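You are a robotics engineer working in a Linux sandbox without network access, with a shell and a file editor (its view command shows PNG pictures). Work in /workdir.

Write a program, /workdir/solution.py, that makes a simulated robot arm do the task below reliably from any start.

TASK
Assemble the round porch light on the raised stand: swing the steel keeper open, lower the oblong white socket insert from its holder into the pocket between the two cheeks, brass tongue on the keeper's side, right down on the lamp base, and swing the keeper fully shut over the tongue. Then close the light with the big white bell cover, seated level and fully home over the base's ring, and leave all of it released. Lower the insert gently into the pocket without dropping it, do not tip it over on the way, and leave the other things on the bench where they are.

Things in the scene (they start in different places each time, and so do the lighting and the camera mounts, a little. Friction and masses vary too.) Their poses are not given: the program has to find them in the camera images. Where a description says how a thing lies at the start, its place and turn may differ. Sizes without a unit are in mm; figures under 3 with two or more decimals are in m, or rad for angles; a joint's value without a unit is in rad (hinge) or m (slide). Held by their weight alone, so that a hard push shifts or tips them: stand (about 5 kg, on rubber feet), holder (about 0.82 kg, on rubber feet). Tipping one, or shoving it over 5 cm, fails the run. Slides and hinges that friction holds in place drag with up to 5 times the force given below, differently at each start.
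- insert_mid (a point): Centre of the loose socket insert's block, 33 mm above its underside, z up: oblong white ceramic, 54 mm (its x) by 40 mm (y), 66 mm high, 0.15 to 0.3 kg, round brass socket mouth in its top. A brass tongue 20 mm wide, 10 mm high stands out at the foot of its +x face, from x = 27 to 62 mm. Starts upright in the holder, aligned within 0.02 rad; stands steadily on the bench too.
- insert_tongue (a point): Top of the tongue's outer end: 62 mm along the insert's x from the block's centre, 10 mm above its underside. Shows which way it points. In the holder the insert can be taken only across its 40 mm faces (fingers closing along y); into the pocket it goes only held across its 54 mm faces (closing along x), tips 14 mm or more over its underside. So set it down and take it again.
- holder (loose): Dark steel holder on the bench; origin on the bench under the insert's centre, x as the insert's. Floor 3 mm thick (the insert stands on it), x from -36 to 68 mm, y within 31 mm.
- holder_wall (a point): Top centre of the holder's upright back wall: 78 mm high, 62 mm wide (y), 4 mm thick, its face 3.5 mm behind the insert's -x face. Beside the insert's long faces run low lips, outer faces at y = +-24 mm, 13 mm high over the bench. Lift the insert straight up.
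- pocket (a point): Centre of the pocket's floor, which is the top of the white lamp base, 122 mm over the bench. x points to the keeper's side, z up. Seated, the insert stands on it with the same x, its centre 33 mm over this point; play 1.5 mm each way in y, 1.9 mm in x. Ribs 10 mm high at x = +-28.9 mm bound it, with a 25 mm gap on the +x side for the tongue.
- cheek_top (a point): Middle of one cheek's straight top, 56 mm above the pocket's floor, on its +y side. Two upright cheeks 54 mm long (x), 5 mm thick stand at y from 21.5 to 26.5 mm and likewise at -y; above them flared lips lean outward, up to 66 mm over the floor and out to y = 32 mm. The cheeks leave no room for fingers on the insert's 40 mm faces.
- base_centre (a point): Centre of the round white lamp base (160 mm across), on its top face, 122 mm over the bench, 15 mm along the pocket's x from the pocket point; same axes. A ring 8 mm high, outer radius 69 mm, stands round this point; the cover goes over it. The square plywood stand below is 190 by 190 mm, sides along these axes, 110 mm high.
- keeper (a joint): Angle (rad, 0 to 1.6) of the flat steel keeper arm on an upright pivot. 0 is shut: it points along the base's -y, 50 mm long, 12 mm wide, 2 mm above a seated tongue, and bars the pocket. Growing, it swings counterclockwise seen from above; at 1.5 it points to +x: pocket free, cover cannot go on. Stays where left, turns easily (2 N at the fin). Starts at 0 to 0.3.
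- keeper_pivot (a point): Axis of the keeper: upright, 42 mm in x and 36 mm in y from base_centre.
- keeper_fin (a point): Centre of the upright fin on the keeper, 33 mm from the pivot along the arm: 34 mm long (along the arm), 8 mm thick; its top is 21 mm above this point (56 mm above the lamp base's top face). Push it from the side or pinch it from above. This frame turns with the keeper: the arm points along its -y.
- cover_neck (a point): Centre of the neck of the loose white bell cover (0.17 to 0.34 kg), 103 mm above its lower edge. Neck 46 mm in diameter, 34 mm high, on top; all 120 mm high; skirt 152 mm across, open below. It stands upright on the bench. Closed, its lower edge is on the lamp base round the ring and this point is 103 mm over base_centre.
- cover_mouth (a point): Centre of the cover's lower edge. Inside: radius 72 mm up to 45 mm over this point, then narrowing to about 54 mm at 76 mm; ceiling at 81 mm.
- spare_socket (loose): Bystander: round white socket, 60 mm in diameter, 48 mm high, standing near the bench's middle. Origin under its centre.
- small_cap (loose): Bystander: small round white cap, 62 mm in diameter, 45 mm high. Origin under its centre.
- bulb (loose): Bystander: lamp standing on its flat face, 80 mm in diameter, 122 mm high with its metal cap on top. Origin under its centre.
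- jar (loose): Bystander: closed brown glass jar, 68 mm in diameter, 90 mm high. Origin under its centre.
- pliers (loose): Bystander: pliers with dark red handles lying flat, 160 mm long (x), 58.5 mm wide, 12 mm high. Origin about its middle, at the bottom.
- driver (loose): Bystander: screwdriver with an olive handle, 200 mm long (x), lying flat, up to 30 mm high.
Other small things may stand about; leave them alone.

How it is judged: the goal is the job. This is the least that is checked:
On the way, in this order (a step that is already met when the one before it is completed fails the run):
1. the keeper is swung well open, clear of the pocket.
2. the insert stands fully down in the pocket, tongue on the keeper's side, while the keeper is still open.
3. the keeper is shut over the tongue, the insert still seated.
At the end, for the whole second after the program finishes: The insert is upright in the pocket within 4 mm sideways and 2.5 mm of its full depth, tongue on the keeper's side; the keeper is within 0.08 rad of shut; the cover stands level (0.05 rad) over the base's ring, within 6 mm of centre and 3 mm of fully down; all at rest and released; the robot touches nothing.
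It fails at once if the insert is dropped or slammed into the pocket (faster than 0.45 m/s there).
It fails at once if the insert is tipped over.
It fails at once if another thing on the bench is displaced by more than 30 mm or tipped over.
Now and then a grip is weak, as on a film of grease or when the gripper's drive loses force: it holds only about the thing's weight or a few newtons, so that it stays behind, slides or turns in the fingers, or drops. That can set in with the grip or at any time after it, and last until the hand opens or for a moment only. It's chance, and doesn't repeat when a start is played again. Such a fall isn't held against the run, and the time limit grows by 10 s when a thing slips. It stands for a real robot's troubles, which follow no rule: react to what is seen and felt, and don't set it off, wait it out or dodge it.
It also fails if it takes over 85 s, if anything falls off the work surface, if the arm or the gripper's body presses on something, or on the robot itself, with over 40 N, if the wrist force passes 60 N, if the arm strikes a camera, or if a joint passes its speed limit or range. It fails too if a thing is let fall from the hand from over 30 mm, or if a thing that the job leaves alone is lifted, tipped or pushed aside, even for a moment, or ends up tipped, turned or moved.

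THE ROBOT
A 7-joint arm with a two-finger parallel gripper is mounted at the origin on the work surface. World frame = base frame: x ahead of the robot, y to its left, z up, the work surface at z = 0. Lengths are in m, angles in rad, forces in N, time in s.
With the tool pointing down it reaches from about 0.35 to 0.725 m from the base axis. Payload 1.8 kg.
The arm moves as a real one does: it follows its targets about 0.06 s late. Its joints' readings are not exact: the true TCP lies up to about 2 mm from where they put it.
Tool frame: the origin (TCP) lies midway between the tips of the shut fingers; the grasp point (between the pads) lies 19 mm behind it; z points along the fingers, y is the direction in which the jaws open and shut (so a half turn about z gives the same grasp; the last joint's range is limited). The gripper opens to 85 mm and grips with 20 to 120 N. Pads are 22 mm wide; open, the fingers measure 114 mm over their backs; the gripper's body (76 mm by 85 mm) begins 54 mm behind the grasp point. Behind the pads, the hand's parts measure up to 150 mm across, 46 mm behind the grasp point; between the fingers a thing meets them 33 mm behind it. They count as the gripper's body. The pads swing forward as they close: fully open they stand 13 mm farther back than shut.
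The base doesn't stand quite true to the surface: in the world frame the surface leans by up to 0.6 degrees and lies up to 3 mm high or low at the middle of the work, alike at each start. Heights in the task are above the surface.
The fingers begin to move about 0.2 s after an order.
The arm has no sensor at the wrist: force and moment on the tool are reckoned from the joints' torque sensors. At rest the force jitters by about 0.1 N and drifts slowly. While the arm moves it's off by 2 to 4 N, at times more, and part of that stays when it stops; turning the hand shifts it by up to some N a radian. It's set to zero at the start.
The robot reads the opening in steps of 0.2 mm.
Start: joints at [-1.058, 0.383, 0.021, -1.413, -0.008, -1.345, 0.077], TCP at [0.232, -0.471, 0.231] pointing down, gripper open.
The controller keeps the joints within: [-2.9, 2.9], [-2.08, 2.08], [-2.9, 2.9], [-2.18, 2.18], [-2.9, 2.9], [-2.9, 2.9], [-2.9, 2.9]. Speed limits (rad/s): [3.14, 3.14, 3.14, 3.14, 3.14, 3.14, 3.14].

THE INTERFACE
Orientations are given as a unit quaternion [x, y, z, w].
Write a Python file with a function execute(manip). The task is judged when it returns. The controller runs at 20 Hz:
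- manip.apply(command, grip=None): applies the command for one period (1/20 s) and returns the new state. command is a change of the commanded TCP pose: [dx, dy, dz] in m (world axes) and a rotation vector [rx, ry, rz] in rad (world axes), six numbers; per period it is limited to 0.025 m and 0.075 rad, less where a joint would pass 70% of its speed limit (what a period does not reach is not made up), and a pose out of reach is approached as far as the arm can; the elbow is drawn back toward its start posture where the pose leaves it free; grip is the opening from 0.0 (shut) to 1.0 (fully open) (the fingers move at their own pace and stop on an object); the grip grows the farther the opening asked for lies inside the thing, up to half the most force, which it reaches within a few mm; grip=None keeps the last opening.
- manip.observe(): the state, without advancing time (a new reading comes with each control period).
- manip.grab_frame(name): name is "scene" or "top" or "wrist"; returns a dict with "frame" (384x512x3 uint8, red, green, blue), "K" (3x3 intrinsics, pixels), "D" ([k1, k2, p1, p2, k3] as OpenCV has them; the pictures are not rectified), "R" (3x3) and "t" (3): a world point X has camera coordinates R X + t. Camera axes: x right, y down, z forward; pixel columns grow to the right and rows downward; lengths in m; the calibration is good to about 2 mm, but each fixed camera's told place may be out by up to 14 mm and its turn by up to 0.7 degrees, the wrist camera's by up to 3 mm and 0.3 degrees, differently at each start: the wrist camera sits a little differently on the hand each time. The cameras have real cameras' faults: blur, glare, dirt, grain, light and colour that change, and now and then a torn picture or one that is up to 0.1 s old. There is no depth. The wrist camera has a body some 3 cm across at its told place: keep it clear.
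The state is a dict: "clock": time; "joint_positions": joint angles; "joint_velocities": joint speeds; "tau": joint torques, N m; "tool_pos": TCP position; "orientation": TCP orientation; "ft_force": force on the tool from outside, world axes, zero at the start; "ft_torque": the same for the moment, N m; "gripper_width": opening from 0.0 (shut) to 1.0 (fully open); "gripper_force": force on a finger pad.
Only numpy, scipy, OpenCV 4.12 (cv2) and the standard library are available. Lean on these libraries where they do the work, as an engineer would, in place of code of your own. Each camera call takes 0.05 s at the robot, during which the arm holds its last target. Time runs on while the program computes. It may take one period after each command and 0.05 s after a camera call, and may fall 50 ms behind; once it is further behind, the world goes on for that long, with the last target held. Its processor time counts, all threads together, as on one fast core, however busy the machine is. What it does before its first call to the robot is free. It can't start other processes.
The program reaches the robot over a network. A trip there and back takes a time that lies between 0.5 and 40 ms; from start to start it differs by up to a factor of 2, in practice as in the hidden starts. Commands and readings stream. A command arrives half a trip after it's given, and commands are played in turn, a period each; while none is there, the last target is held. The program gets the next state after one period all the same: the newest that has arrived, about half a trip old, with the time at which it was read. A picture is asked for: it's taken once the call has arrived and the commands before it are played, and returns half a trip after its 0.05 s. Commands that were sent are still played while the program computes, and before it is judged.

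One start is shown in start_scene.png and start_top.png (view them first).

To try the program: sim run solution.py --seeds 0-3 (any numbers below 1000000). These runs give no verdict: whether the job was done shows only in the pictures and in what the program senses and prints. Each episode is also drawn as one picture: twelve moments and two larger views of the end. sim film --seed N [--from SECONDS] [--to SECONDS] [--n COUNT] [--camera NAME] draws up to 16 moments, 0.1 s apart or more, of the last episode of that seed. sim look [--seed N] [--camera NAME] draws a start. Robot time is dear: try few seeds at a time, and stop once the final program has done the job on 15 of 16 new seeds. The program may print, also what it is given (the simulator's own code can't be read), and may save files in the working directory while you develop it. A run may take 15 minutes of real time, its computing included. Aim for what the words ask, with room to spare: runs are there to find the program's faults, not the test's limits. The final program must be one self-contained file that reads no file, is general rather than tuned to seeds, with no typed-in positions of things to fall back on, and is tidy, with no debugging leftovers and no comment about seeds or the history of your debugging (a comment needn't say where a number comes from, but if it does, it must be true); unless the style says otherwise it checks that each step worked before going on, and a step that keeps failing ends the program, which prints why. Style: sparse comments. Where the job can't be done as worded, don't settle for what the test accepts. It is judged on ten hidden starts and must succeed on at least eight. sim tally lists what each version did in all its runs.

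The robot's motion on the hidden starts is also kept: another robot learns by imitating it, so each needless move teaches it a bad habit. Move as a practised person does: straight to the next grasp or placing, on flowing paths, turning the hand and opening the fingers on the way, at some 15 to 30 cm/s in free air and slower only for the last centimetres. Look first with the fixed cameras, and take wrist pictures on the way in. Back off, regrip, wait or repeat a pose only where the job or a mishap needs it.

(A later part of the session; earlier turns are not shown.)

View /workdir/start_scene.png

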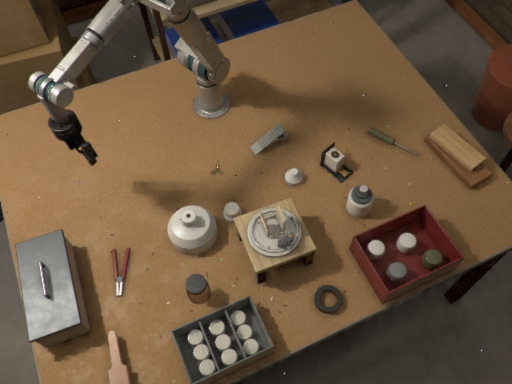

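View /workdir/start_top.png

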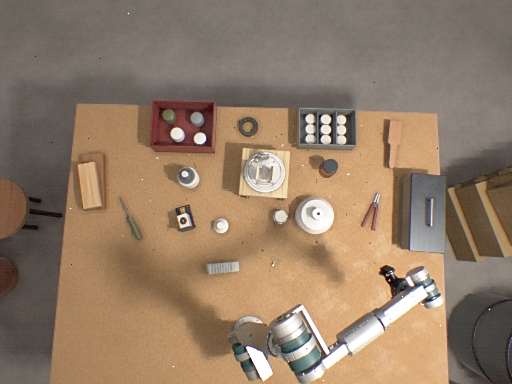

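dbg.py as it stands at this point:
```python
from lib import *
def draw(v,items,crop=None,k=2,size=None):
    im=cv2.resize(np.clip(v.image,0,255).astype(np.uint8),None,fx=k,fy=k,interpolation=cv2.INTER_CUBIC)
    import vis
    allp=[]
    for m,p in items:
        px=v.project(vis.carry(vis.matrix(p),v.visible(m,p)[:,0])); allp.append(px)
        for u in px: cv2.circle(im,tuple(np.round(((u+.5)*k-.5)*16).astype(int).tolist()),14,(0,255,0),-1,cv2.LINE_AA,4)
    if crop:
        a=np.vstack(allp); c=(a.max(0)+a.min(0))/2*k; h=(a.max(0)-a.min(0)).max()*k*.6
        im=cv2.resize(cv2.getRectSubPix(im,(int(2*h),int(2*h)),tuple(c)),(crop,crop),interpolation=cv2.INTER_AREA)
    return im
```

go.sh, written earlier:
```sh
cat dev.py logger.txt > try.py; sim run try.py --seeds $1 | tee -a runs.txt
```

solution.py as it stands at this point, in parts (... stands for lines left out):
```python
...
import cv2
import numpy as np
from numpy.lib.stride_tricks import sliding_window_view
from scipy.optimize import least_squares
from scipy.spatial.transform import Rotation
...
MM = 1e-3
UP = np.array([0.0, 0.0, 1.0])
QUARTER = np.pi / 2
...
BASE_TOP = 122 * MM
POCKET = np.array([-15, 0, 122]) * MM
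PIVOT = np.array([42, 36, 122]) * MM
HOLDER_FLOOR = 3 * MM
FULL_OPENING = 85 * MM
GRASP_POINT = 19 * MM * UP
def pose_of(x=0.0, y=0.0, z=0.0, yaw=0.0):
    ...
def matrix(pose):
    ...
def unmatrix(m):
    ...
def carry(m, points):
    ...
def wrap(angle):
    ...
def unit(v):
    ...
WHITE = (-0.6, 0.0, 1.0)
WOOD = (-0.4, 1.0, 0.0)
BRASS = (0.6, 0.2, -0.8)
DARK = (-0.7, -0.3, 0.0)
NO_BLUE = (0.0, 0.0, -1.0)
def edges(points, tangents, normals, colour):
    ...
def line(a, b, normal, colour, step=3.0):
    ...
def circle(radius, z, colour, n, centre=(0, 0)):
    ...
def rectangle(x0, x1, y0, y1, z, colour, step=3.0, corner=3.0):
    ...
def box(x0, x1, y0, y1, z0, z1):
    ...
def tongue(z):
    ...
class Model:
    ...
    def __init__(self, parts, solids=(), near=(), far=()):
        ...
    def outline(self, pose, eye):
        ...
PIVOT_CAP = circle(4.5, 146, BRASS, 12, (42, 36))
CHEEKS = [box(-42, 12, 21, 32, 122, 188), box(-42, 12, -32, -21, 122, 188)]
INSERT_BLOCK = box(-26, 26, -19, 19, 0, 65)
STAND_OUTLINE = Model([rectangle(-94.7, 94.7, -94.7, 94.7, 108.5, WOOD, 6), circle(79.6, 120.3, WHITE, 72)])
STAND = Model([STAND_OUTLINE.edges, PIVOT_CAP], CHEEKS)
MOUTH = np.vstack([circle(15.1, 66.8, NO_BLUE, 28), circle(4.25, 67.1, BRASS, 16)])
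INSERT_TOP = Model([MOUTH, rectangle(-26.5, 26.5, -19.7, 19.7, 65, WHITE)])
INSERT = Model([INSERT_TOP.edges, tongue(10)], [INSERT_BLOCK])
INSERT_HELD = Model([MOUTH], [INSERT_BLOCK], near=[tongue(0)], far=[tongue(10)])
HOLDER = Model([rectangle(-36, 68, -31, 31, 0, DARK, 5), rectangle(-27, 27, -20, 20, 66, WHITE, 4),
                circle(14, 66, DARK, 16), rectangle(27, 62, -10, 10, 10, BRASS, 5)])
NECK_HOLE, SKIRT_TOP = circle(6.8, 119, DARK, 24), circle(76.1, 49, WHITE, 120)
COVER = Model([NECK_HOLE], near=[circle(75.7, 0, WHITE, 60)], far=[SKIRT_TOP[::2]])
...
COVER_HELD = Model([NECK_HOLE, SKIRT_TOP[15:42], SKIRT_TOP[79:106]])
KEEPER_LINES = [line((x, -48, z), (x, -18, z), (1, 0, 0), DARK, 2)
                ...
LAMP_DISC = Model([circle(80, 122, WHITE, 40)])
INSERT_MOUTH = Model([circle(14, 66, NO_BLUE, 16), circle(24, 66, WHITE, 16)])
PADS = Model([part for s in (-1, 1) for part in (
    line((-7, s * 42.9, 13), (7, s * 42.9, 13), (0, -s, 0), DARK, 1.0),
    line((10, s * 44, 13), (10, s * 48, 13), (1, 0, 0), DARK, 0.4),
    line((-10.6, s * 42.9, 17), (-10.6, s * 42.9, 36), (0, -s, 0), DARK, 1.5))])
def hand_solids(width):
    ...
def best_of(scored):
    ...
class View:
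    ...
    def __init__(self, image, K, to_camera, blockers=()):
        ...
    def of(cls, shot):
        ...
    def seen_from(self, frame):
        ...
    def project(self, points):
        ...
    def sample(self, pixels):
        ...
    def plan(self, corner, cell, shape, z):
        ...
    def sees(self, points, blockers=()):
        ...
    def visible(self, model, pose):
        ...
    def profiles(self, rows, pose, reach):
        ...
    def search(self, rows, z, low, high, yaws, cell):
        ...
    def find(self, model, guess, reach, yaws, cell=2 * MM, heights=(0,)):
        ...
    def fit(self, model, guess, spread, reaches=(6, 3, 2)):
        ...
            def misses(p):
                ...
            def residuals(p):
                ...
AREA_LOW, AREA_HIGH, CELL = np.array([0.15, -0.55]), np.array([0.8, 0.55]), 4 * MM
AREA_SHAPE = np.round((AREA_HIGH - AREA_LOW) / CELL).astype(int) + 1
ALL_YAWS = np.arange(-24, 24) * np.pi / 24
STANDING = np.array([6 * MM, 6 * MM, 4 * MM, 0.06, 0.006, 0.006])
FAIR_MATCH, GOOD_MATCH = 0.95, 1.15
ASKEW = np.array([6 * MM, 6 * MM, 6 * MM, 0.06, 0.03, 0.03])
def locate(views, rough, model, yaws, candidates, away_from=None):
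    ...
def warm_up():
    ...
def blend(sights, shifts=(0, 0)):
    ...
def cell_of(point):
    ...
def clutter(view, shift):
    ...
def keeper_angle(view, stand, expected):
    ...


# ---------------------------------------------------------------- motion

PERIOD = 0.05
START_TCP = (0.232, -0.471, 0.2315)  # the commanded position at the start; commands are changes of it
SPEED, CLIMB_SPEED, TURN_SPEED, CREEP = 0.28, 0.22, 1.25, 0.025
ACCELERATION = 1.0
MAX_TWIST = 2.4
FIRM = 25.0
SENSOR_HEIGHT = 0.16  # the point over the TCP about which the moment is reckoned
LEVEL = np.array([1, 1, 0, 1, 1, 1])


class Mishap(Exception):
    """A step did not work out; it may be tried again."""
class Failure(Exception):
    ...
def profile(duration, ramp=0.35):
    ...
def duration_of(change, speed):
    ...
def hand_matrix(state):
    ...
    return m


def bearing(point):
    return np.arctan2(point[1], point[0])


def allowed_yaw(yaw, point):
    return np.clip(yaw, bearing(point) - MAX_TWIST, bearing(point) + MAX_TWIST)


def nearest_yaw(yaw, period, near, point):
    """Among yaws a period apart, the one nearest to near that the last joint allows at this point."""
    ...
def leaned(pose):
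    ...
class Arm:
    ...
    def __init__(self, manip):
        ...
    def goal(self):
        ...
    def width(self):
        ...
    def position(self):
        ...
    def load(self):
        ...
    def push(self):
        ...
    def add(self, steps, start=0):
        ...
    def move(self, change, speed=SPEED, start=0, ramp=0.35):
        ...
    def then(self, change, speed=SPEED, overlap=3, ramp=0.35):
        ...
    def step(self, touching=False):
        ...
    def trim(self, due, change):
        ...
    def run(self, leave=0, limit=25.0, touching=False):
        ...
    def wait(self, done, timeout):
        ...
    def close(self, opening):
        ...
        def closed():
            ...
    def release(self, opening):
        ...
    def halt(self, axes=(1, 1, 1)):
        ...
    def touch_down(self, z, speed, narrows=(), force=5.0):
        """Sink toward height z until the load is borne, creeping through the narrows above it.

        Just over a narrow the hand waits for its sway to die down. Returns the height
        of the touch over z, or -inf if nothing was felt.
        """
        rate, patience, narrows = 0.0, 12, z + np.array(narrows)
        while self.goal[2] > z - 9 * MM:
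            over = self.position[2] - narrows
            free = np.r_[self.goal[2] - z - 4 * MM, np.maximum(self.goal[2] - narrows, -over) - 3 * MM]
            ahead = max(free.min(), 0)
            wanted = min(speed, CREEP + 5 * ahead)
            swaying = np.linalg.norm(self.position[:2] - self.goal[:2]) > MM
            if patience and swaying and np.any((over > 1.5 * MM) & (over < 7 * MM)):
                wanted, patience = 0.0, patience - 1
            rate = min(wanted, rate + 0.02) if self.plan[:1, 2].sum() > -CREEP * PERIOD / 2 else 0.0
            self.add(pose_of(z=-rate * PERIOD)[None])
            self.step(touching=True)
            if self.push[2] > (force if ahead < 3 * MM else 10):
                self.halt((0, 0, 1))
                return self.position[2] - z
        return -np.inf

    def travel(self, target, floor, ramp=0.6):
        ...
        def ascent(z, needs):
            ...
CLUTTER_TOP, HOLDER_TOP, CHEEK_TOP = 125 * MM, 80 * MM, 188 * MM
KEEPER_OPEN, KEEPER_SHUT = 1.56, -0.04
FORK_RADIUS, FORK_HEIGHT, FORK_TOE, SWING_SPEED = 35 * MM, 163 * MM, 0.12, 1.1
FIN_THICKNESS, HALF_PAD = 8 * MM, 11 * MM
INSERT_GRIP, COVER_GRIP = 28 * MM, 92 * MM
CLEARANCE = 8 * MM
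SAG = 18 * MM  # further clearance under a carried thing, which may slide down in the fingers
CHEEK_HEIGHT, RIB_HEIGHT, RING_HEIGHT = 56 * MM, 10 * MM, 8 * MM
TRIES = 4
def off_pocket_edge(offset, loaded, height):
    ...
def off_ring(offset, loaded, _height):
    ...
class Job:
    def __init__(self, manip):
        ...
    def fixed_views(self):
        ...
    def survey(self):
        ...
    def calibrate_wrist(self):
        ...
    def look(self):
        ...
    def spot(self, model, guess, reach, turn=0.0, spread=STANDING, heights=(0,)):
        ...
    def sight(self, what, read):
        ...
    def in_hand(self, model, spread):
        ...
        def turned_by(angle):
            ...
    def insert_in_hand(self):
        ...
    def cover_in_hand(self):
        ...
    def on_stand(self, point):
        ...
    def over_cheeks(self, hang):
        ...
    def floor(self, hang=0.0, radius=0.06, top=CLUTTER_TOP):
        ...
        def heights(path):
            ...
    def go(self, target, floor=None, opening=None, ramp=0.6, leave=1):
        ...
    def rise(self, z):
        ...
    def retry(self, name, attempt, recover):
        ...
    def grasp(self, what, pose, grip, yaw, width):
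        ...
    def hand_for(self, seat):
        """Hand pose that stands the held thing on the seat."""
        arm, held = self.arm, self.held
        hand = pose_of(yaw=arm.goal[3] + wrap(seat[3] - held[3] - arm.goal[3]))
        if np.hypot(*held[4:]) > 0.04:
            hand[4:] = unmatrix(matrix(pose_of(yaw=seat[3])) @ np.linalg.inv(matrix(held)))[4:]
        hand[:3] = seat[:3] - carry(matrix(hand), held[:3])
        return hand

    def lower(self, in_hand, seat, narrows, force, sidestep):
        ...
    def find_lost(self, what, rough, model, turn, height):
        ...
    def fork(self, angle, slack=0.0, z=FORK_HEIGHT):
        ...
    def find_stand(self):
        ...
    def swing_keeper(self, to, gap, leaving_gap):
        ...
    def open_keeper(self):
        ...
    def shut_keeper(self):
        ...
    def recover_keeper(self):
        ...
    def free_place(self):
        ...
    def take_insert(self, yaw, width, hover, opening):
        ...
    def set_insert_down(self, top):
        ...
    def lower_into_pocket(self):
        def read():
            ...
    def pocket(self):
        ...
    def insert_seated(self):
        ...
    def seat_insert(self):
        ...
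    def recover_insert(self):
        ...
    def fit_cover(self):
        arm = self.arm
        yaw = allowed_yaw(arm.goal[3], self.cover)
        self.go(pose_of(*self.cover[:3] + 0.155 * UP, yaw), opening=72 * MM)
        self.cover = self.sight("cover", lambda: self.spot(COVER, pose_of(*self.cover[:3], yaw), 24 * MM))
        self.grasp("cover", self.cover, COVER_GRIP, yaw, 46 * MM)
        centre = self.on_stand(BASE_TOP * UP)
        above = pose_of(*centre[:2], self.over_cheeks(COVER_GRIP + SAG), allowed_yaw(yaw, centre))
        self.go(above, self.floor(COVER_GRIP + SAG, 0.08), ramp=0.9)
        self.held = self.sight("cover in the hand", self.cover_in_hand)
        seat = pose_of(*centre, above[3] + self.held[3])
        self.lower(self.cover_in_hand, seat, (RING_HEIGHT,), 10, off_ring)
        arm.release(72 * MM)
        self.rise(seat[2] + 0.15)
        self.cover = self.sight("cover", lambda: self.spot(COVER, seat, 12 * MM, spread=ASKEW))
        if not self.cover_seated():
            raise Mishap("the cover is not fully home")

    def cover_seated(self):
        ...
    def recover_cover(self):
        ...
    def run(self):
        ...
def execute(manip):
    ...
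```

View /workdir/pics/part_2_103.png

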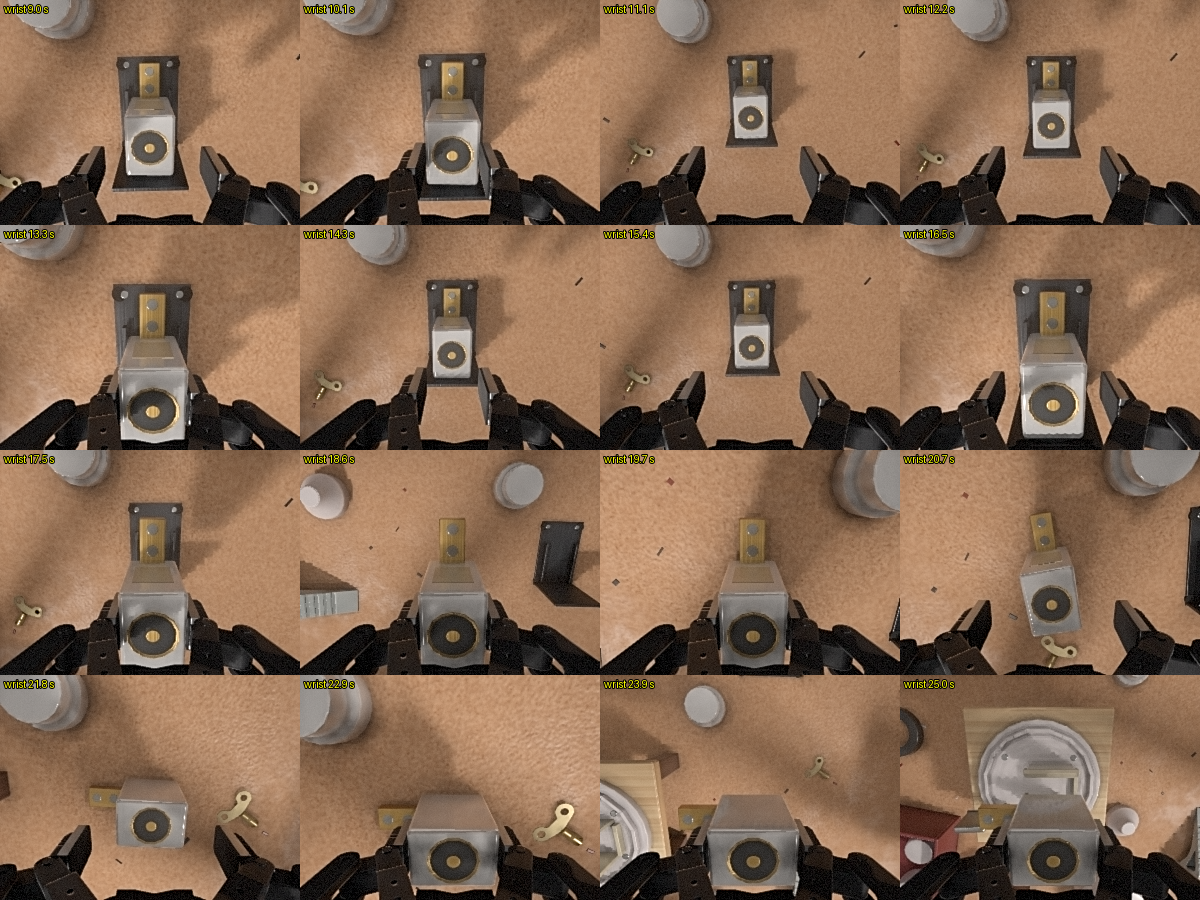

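```bash
cd /workdir && cat > t15.py <<'E'
from dbg import *
from dev import *
I=[]
for tag in 'ecb6 b162 3355 4aa6 9de5 060d 397e 9bdc 9c39 fd39 fc36 09ff'.split():
    log,fr,notes=pickle.load(open(f'd/r_{tag}.pkl','rb'))
    V=[View.of(f) for f in fr[:2]]; busy=np.maximum(*(clutter(v,np.zeros(3)) for v in V))
    k=3; im=V[1].plan(AREA_LOW-CELL/3,CELL/k,AREA_SHAPE*k,0); im=np.clip(im*200/np.percentile(im,90),0,255).astype(np.uint8)
    c,_=cv2.findContours(cv2.resize(busy,None,fx=k,fy=k,interpolation=0),cv2.RETR_LIST,1); cv2.drawContours(im,c,-1,(0,0,255),1)
    I.append(np.ascontiguousarray(im.transpose(1,0,2)[20:400,90:-90]))
save('m.png',grid(I,3))
E
python3 t15.py
```

View /workdir/m.png

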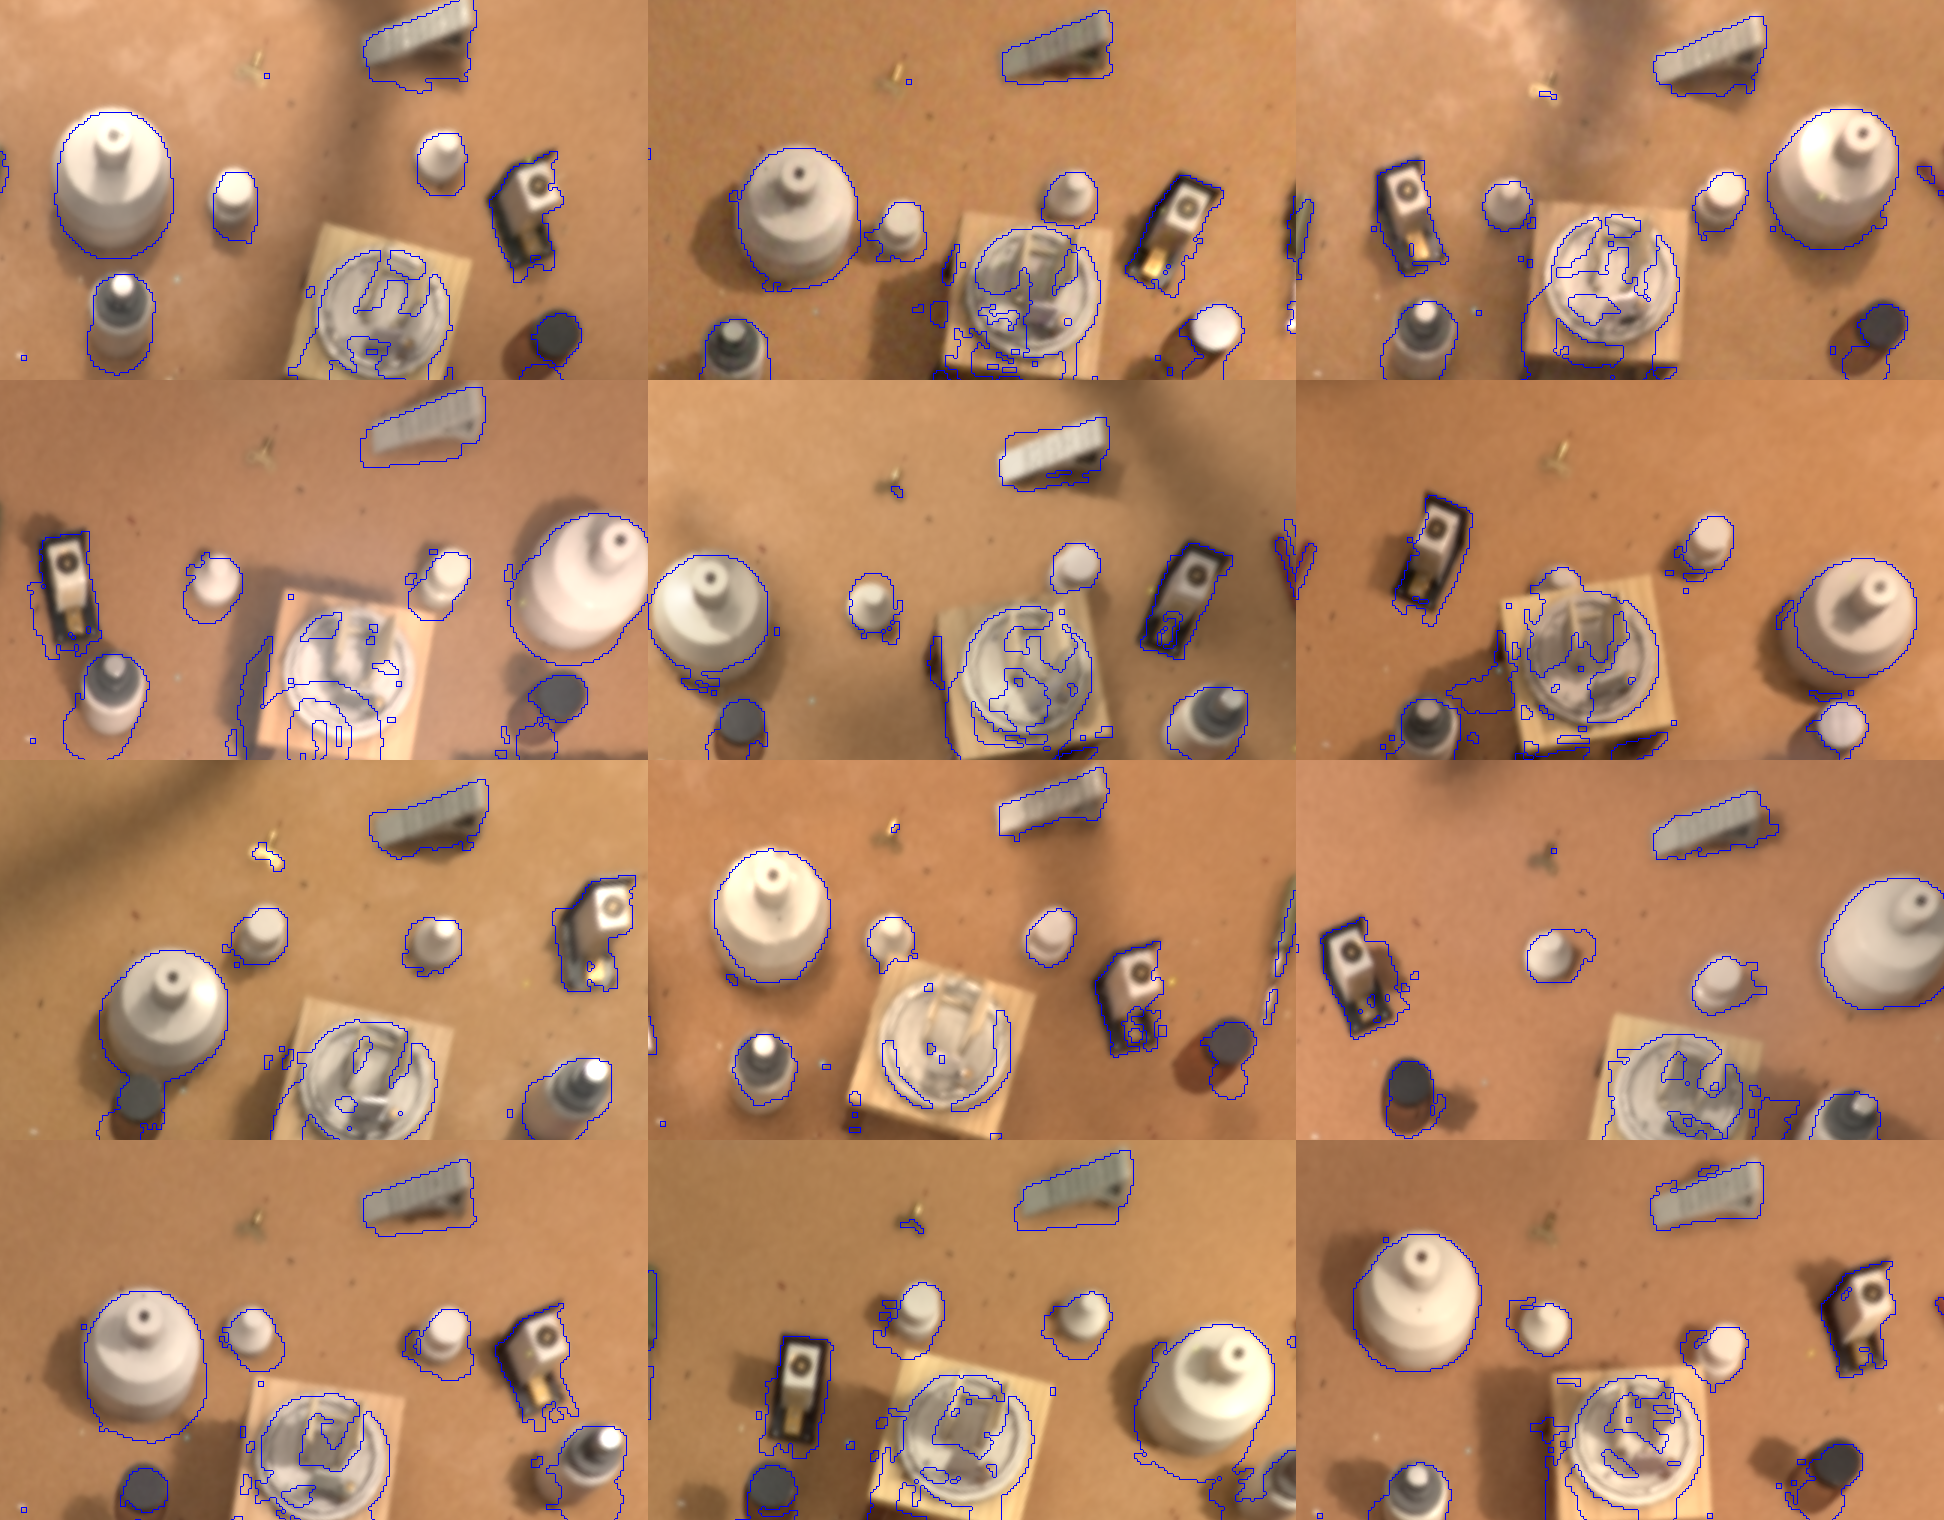

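```bash
cd /workdir && sim run solution.py --seeds 104-109 | tee -a runs.txt
```

```text
seed 104: ran (33.79 s, 0.08 s of it while the program computed)
  peaks (forces smoothed over 0.04 s; joint_speed as a share of its limit): {'wrist_N': 9.19, 'joint_speed': 0.49}
  printed:
    done: insert seated, keeper shut, cover home
seed 105: ran (37.05 s, 0.4 s of it while the program computed)
  peaks (forces smoothed over 0.04 s; joint_speed as a share of its limit): {'wrist_N': 14.4, 'joint_speed': 0.41}
  printed:
    it caught on the way down
    done: insert seated, keeper shut, cover home
seed 106: ran (36.03 s, 0.17 s of it while the program computed)
  peaks (forces smoothed over 0.04 s; joint_speed as a share of its limit): {'wrist_N': 10.17, 'joint_speed': 0.43}
  printed:
    it caught on the way down
    it has shifted in the fingers
    done: insert seated, keeper shut, cover home
seed 107: ran (37.64 s, 0.56 s of it while the program computed)
  peaks (forces smoothed over 0.04 s; joint_speed as a share of its limit): {'wrist_N': 15.88, 'joint_speed': 0.42}
  printed:
    it caught on the way down
    done: insert seated, keeper shut, cover home
seed 108: ran (34.23 s, 0.53 s of it while the program computed)
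  peaks (forces smoothed over 0.04 s; joint_speed as a share of its limit): {'wrist_N': 11.59, 'joint_speed': 0.43}
  printed:
    done: insert seated, keeper shut, cover home
seed 109: ran (34.02 s, 0.34 s of it while the program computed)
  peaks (forces smoothed over 0.04 s; joint_speed as a share of its limit): {'wrist_N': 13.96, 'joint_speed': 0.41}
  printed:
    done: insert seated, keeper shut, cover home
seed 104 drawn, picture: /workdir/pics/film_46_104.png
seed 105 drawn, picture: /workdir/pics/film_46_105.png
seed 106 drawn, picture: /workdir/pics/film_46_106.png
seed 107 drawn, picture: /workdir/pics/film_46_107.png
seed 108 drawn, picture: /workdir/pics/film_46_108.png
seed 109 drawn, picture: /workdir/pics/film_46_109.png
6 run
```

```bash
cd /workdir && sh go.sh 105-107 | grep -v "fin\|swing\|keeper\|pads\|drawn"
```

```text
seed 105: ran (36.87 s, 0.22 s of it while the program computed)
  peaks (forces smoothed over 0.04 s; joint_speed as a share of its limit): {'wrist_N': 12.72, 'joint_speed': 0.41}
  printed:
    3.42 spot STAND_OUTLINE [608.6  88.6  -2.8   5.   -5.5  -0.2] [ 0.9 -7.7 -2.8  5. ] 0.66 0.93
    place [0.362 0.262] 0.08072559 False
    6.63 spot STAND [608.5  90.5  -2.9  -0.5  -5.2   4.3] [-0.1  1.9 -0.1 -5.5] 0.36 0.9
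    8.38 spot INSERT [447.5 351.1  -0.6  58.4  -8.1   5.9] [  1.1  -1.3  -0.6 -72.5] 0.73 0.99
    grasp insert 39.2 63 [ 0.  -0.7 -0.7]
    11.39 hand INSERT_HELD [ -0.5  -0.  -26.3  -0.5   8.1  -0.3] 1.47
    set down 0.2
    14.14 spot INSERT [362.8 259.9  -3.   16.6  -4.2  -3.3] [ 1.3 -2.1  0.6 11.6] 0.71 0.87
    grasp insert 53.0 65 [ 0.  -1.  -1.2]
    17.44 hand INSERT_HELD [  -1.2    0.3  -25.8 1572.8   -4.3    8.5] 1.6
    17.44 spot STAND [608.3  88.3  -3.1   6.   -1.8  -0.2] [-0.4 -0.3 -0.3  1. ] 0.49 0.91
    lower short 1.6 [ 0.8 -0.3  1.6] [-2.23 -0.58  8.53  0.04  0.11 -0.34] [36. 17. -0.]
    20.30 spot INSERT_HELD [594.2  88.3 119.7   7.5  -4.7   1.5] [1.1 0.1 0.8 1.5] 0.68 0.96
    24.80 spot STAND [608.2  88.1  -1.3   6.3  -4.2  -1.7] [-0.1 -0.2  1.8  0.3] 0.54 0.85
    27.06 spot COVER [  476.3  -344.8    -3.3 -1724.1     1.1     5.2] [ 2.8  0.1 -3.3 -0. ] 0.78 0.98
    grasp cover 44.5 51 [-0.3  0.1 -0.9]
    31.16 hand COVER_HELD [  0.1   0.6 -90.7  -0.    1.1   5. ] 1.56
    lower short 9.0 [ 0.9 -0.3  9. ] [ 0.61  0.82 12.   -0.02  0.68 -0.02] [-69. -19.   0.]
    33.26 hand COVER_HELD [  0.2   0.5 -90.8  -0.   -1.    5.1] 1.7
    it caught on the way down
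    lower short 1.7 [ 0.7 -0.3  1.7] [ 2.07  0.3  11.1   0.29  0.65  0.19] [-105.   19.    0.]
    35.52 spot COVER [  607.3    88.5   120.3 -1724.1     7.8     3.8] [-0.8  0.2  1.4 -0. ] 0.76 0.83
    LOG 945a
seed 106: ran (36.01 s, 0.11 s of it while the program computed)
  peaks (forces smoothed over 0.04 s; joint_speed as a share of its limit): {'wrist_N': 9.48, 'joint_speed': 0.42}
  printed:
    3.07 spot STAND_OUTLINE [645.  -26.9  -3.  -26.1  -4.6   4.9] [  5.9   6.1  -3.  -26.1] 0.53 0.84
    place [ 0.51  -0.202] 0.072725594 False
    6.08 spot STAND [643.8 -25.6  -2.7 -25.9  -0.6   2.4] [-1.2  1.4  0.3  0.3] 0.36 0.86
    8.12 spot INSERT [ 453.4 -310.9   -0.3 -140.2   -4.2    9.3] [ 0.   2.7 -0.3 -9.3] 0.75 0.95
    grasp insert 39.2 64 [-0.1 -0.6  0.1]
    11.12 hand INSERT_HELD [ -1.4   0.1 -28.6   3.    9.7   3.4] 1.45
    set down -0.5
    13.93 spot INSERT [ 509.1 -204.4   -2.4  -30.4    1.2   -0.2] [ 0.6 -2.6  0.9 -4.2] 0.71 0.81
    grasp insert 53.0 64 [-0.5 -1.1 -1.7]
    16.98 hand INSERT_HELD [  -1.5   -0.   -26.  1571.3   -1.1    3.8] 1.53
    16.98 spot STAND [644.8 -27.8  -3.5 -23.6  -1.    2.8] [-0.2 -0.9 -0.5  2.6] 0.39 0.82
    lower short 1.8 [ 0.3 -0.5  1.8] [ 0.49  2.09  6.05  0.29  0.06 -0.01] [-25. -17.   0.]
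    20.14 spot INSERT_HELD [630.3 -28.3 119.4 -26.2   0.5  -0. ] [ 0.6 -0.5  1.  -2.7] 0.68 0.82
    24.59 spot STAND [644.7 -27.2  -2.8 -27.9  -5.4   5.4] [-0.1  0.6  0.7 -4.3] 0.56 0.81
    26.44 spot COVER [  458.6   246.     -3.1 -1754.4     3.7     5.1] [-0.9  1.5 -3.1 -0. ] 0.8 0.94
    grasp cover 44.5 50 [-0.   0.1 -0.2]
    30.10 hand COVER_HELD [  0.3   0.6 -91.   -0.    0.2   4.7] 1.57
    lower short 9.4 [0.8 0.1 9.4] [ 1.66 -0.75 13.    0.13  0.41  0.  ] [-63.  25.   0.]
    32.20 hand COVER_HELD [  0.5   0.4 -91.2  -0.   -4.3   3.1] 1.59
    it caught on the way down
    lower short 1.9 [ 0.5 -0.5  1.9] [ 0.62 -0.37 11.69  0.35  0.45  0.02] [-52.  38.   0.]
    34.66 spot COVER [  643.9   -27.4   120.2 -1754.5     5.3     7.1] [-0.8  0.8  1.7 -0.2] 0.71 0.78
    LOG 9c2f
seed 107: ran (35.41 s, 0.23 s of it while the program computed)
  peaks (forces smoothed over 0.04 s; joint_speed as a share of its limit): {'wrist_N': 14.61, 'joint_speed': 0.44}
  printed:
    3.25 spot STAND_OUTLINE [668.7 -36.8  -2.4 136.8  -5.4   4.4] [-0.9 15.1 -2.4  5.9] 0.54 0.91
    place [0.422 0.026] 0.08236279 True
    6.41 spot STAND [668.  -35.2  -2.9 137.7  -4.7   4.5] [-0.6  1.6 -0.5  1. ] 0.31 0.72
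    8.43 spot INSERT [ 421.9  253.3   -0.3 -301.1   -7.1    3.9] [ -0.8   3.8  -0.3 -39.3] 0.73 0.99
    grasp insert 39.2 63 [ 0.2 -0.5 -0.2]
    12.18 hand INSERT_HELD [ -1.4   0.1 -27.2   4.   15.1   2.8] 1.34
    set down -0.0
    15.00 spot INSERT [421.9  23.5  -2.7 135.2  -2.3  -2.8] [ 1.3 -2.5  0.6 -1.6] 0.68 0.84
    grasp insert 53.0 62 [-0.1  0.  -1.1]
    18.16 hand INSERT_HELD [  -0.6   -0.2  -27.3 1570.2    3.6    2.5] 1.64
    18.16 spot STAND [668.  -37.5  -2.5 139.7  -0.5   2.1] [-0.6 -0.7 -0.1  2.9] 0.49 0.91
    lower short -0.5 [ 0.9 -0.8 -0.5] [-2.15  0.37  5.47  0.05 -0.05  0.04] [84. -4.  0.]
    21.27 spot INSERT_HELD [654.5 -40.3 119.3 130.7  -2.7  -0.4] [ 1.3 -0.5 -0.2 -9. ] 0.69 0.82
    25.68 spot STAND [668.3 -37.4  -2.4 136.5  -6.7   0.3] [ 0.3  0.1  0.1 -3.2] 0.57 0.84
    27.53 spot COVER [  442.1  -262.5    -3.4 -1590.7    -3.      7.1] [-0.9 -1.1 -3.4 -0.5] 0.82 1.0
    grasp cover 44.3 63 [ 0.7 -0.9 -0.2]
    31.19 hand COVER_HELD [  0.2   0.9 -91.6  -0.5  -5.1   6.9] 1.74
    lower short 0.7 [ 0.1 -0.5  0.7] [ 0.15  1.4  10.43  0.32  0.77 -0.03] [-78.  -3.   0.]
    34.05 spot COVER [  668.2   -37.9   119.8 -1590.7    -1.6     7.7] [ 0.2 -0.2  0.3 -0. ] 0.76 0.8
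    LOG 64af
3 run
```

```bash
cd /workdir && python3 - <<'E'
import pickle,numpy as np,dev
np.set_printoptions(precision=1,suppress=True,sign=' ',floatmode='fixed',linewidth=170)
for tag in '9de5 060d 397e 9bdc 9c39 945a 9c2f 64af'.split():
    log,fr,notes=pickle.load(open(f'd/r_{tag}.pkl','rb'))
    P=np.array([l[1] for l in log]); X=np.array([l[0]['tool_pos'] for l in log]); W=np.array([l[0]['gripper_width']*85 for l in log]); T=np.array([l[0]['clock'] for l in log])
    near=np.linalg.norm(P[:,:2]-P[-1,:2],axis=1)<.025
    out=[]
    for name,w,zs in(('ins',53,(.205,.159)),('cov',44.3,(.221,))):
        m=near&(abs(W-w)<1)
        for z in zs:
            k=np.where(m&(X[:,2]<z+.001))[0]
            if len(k): k=k[0]; wait=(np.abs(np.diff(P[k-18:k,2]))<1e-6).sum(); out+=[name,(X[k,:2]-P[k,:2])*1e3,int(wait)]
    print(tag,*out)
E
```

```text
9de5 ins [ 0.9 -0.3] 1 ins [ 0.9 -0.2] 0 cov [ 1.2 -0.2] 5
060d ins [ 0.6 -0.6] 0 ins [ 0.6 -0.8] 0 cov [ 1.2  1.2] 1
397e ins [ 0.6  0.5] 0 ins [ 0.5  0.1] 0 cov [ 0.9  0.0] 0
9bdc ins [ 0.3  0.6] 0 ins [ 0.4  0.5] 0 cov [ 1.0 -0.8] 0
9c39 ins [ 0.6 -0.6] 7
945a ins [ 0.8 -0.2] 0 ins [ 0.6  0.0] 0 cov [ 0.7 -0.8] 1
9c2f ins [ 0.4 -1.3] 0 ins [ 0.3 -0.1] 0 cov [ 1.2  2.6] 0
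64af ins [ 1.0 -0.3] 2 ins [ 0.9  0.1] 0 cov [ 0.7 -0.1] 9
```

```bash
cd /workdir && cp solution.py solution_a.py && python3 - <<'E'
s=open('dev.py').read()
def R(a,b):
    global s
    assert s.count(a)==1,(s.count(a),a); s=s.replace(a,b)
R("ACCELERATION = 1.0\n","ACCELERATION = 1.0\nSINK_DRIFT = 0.7 * MM  # a sinking hand runs this much farther from the base than commanded\n")
R("def allowed_yaw(","def outward(point):\n    return pose_of(*unit(point[:2]))\n\n\ndef allowed_yaw(")
R("swaying = np.linalg.norm(self.position[:2] - self.goal[:2]) > MM","swaying = np.linalg.norm(self.position[:2] - (self.goal + SINK_DRIFT * outward(self.goal))[:2]) > MM")
R("""        return hand

    def lower""","""        return hand - SINK_DRIFT * outward(seat)

    def lower""")
R("seat = pose_of(*centre, above[3] + self.held[3])","seat = pose_of(*centre, above[3] + self.held[3]) - RING_AIM * outward(centre)")
R("TRIES = 4\n","RING_AIM = 0.6 * MM  # the cover clears the ring best this far on the robot's side of the measured centre\nTRIES = 4\n")
open('dev.py','w').write(s)
E
grep -v '#DBG$' dev.py > solution.py; awk 'length>120' solution.py; sim run solution.py --seeds 200-205 | tee -a runs.txt
```

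```text
seed 200: ran (34.66 s, 0.57 s of it while the program computed)
  peaks (forces smoothed over 0.04 s; joint_speed as a share of its limit): {'wrist_N': 14.09, 'joint_speed': 0.49}
  printed:
    done: insert seated, keeper shut, cover home
seed 201: ran (33.67 s, 0.47 s of it while the program computed)
  peaks (forces smoothed over 0.04 s; joint_speed as a share of its limit): {'wrist_N': 12.09, 'joint_speed': 0.41}
  printed:
    done: insert seated, keeper shut, cover home
seed 202: ran (35.02 s, 0.42 s of it while the program computed)
  peaks (forces smoothed over 0.04 s; joint_speed as a share of its limit): {'wrist_N': 12.38, 'joint_speed': 0.46}
  printed:
    done: insert seated, keeper shut, cover home
seed 203: ran (34.52 s, 0.62 s of it while the program computed)
  peaks (forces smoothed over 0.04 s; joint_speed as a share of its limit): {'wrist_N': 11.78, 'joint_speed': 0.42}
  printed:
    done: insert seated, keeper shut, cover home
seed 204: ran (34.8 s, 0.2 s of it while the program computed)
  peaks (forces smoothed over 0.04 s; joint_speed as a share of its limit): {'wrist_N': 11.15, 'joint_speed': 0.42}
  printed:
    done: insert seated, keeper shut, cover home
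seed 205: ran (36.94 s, 0.07 s of it while the program computed)
  peaks (forces smoothed over 0.04 s; joint_speed as a share of its limit): {'wrist_N': 18.48, 'joint_speed': 0.49}
  printed:
    done: insert seated, keeper shut, cover home
seed 200 drawn, picture: /workdir/pics/film_55_200.png
seed 201 drawn, picture: /workdir/pics/film_55_201.png
seed 202 drawn, picture: /workdir/pics/film_55_202.png
seed 203 drawn, picture: /workdir/pics/film_55_203.png
seed 204 drawn, picture: /workdir/pics/film_55_204.png
seed 205 drawn, picture: /workdir/pics/film_55_205.png
6 run
```

```bash
cd /workdir && sim run solution.py --seeds 206-210 | tee -a runs.txt
```

View /workdir/pics/film_55_205.png

```text
seed 206: ran (33.72 s, 0.62 s of it while the program computed)
  peaks (forces smoothed over 0.04 s; joint_speed as a share of its limit): {'wrist_N': 11.0, 'joint_speed': 0.42}
  printed:
    done: insert seated, keeper shut, cover home
seed 207: ran (40.28 s, 0.51 s of it while the program computed)
  peaks (forces smoothed over 0.04 s; joint_speed as a share of its limit): {'wrist_N': 18.28, 'joint_speed': 0.42}
  printed:
    shutting the keeper: the keeper stands at 0.06 rad
    shutting the keeper: the keeper stands at 0.06 rad
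    done: insert seated, keeper shut, cover home
seed 208: ran (35.38 s, 0.65 s of it while the program computed)
  peaks (forces smoothed over 0.04 s; joint_speed as a share of its limit): {'wrist_N': 19.95, 'joint_speed': 0.45}
  printed:
    done: insert seated, keeper shut, cover home
seed 209: ran (34.78 s, 0.78 s of it while the program computed)
  peaks (forces smoothed over 0.04 s; joint_speed as a share of its limit): {'wrist_N': 12.58, 'joint_speed': 0.41}
  printed:
    done: insert seated, keeper shut, cover home
seed 210: ran (33.49 s, 0.05 s of it while the program computed)
  peaks (forces smoothed over 0.04 s; joint_speed as a share of its limit): {'wrist_N': 15.57, 'joint_speed': 0.4}
  printed:
    done: insert seated, keeper shut, cover home
seed 206 drawn, picture: /workdir/pics/film_60_206.png
seed 207 drawn, picture: /workdir/pics/film_60_207.png
seed 208 drawn, picture: /workdir/pics/film_60_208.png
seed 209 drawn, picture: /workdir/pics/film_60_209.png
seed 210 drawn, picture: /workdir/pics/film_60_210.png
5 run
```

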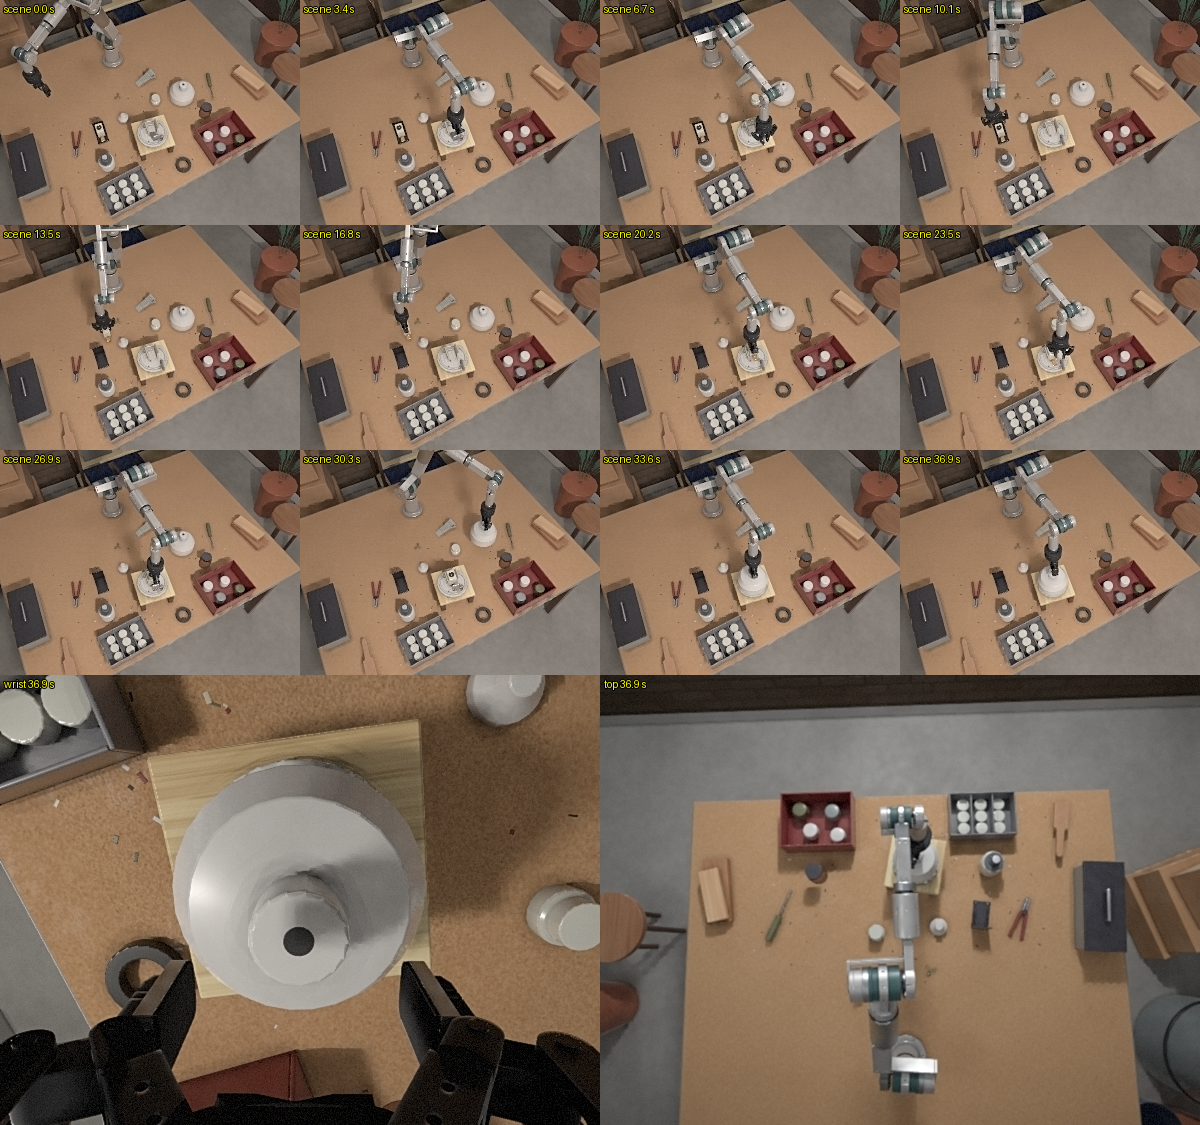

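```bash
cd /workdir && sim film --seed 207 --from 24.5 --to 32 --n 12 --camera wrist; sh go.sh 207 | grep -v "INSERT\|COVER\|grasp"
```

```text
picture: /workdir/pics/part_3_207.png
seed 207: ran (37.93 s, 0.32 s of it while the program computed)
  peaks (forces smoothed over 0.04 s; joint_speed as a share of its limit): {'wrist_N': 11.92, 'joint_speed': 0.41}
  printed:
    pads [ 2.9  0.5  0.3 -1.6 -0.  -0.1] 1.0 [ 75.3  -0.8 143.8]
    3.15 spot STAND_OUTLINE [628.6 -33.3  -2.7  40.2  -5.8   4. ] [  7.    3.6  -2.7 -25.2] 0.54 0.99
       fin 0.26 3.03 2.23 expected 0.15
    place [ 0.358 -0.222] 0.08158759 False
    swing lag 2.2 lead 30.0 3.8
    6.51 spot STAND [629.1 -31.   -2.8  22.8   2.9  -1.4] [  0.5   2.2  -0.1 -17.4] 0.35 0.54
    6.51 spot STAND [630.7 -31.8  -1.8  42.5   1.8   2.3] [2.1 1.5 0.9 2.3] 0.36 0.58
    6.51 spot STAND [628.1 -32.1  -2.1  44.9   1.4   3.4] [-0.5  1.2  0.6  4.7] 0.37 0.58
    opening the keeper: the wrist camera does not show the stand as expected
    7.08 spot STAND [627.9 -31.8  -2.4  40.5  -0.9   1.5] [-0.7  1.5  0.3  0.2] 0.37 0.74
       fin 1.5 4.46 2.02 expected 1.51
    swing lag 2.7 lead 2.8 0.0
    8.99 spot STAND [628.3 -32.2  -0.9  40.1  -1.2   2.7] [ 0.4 -0.5  1.5 -0.4] 0.37 0.71
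       fin 1.51 3.65 1.65 expected 1.5
    keeper 1.51
    set down -0.9
    20.39 spot STAND [628.4 -33.5  -3.3  43.2  -4.8   6.2] [ 0.6 -1.7 -1.   2.8] 0.47 0.96
    lower short 1.1 [ 0.6 -0.8  1.1] [-0.42  0.48  8.68  0.28  0.11  0.01] [-3. 22.  0.]
    swing lag -0.1 lead 7.9 5.1
    27.96 spot STAND [628.1 -33.9  -2.7  41.2  -4.6   0.4] [-0.4 -0.4  0.7 -2.1] 0.56 0.91
       fin 0.05 2.79 2.28 expected -0.04
    keeper 0.05
    lower short 1.6 [ 0.5 -0.5  1.6] [-0.66  1.07 12.37  0.32  0.62  0.11] [-36.   4.   0.]
    done: insert seated, keeper shut, cover home
    LOG 6ad1
seed 207 drawn, picture: /workdir/pics/film_61_207.png
1 run
```

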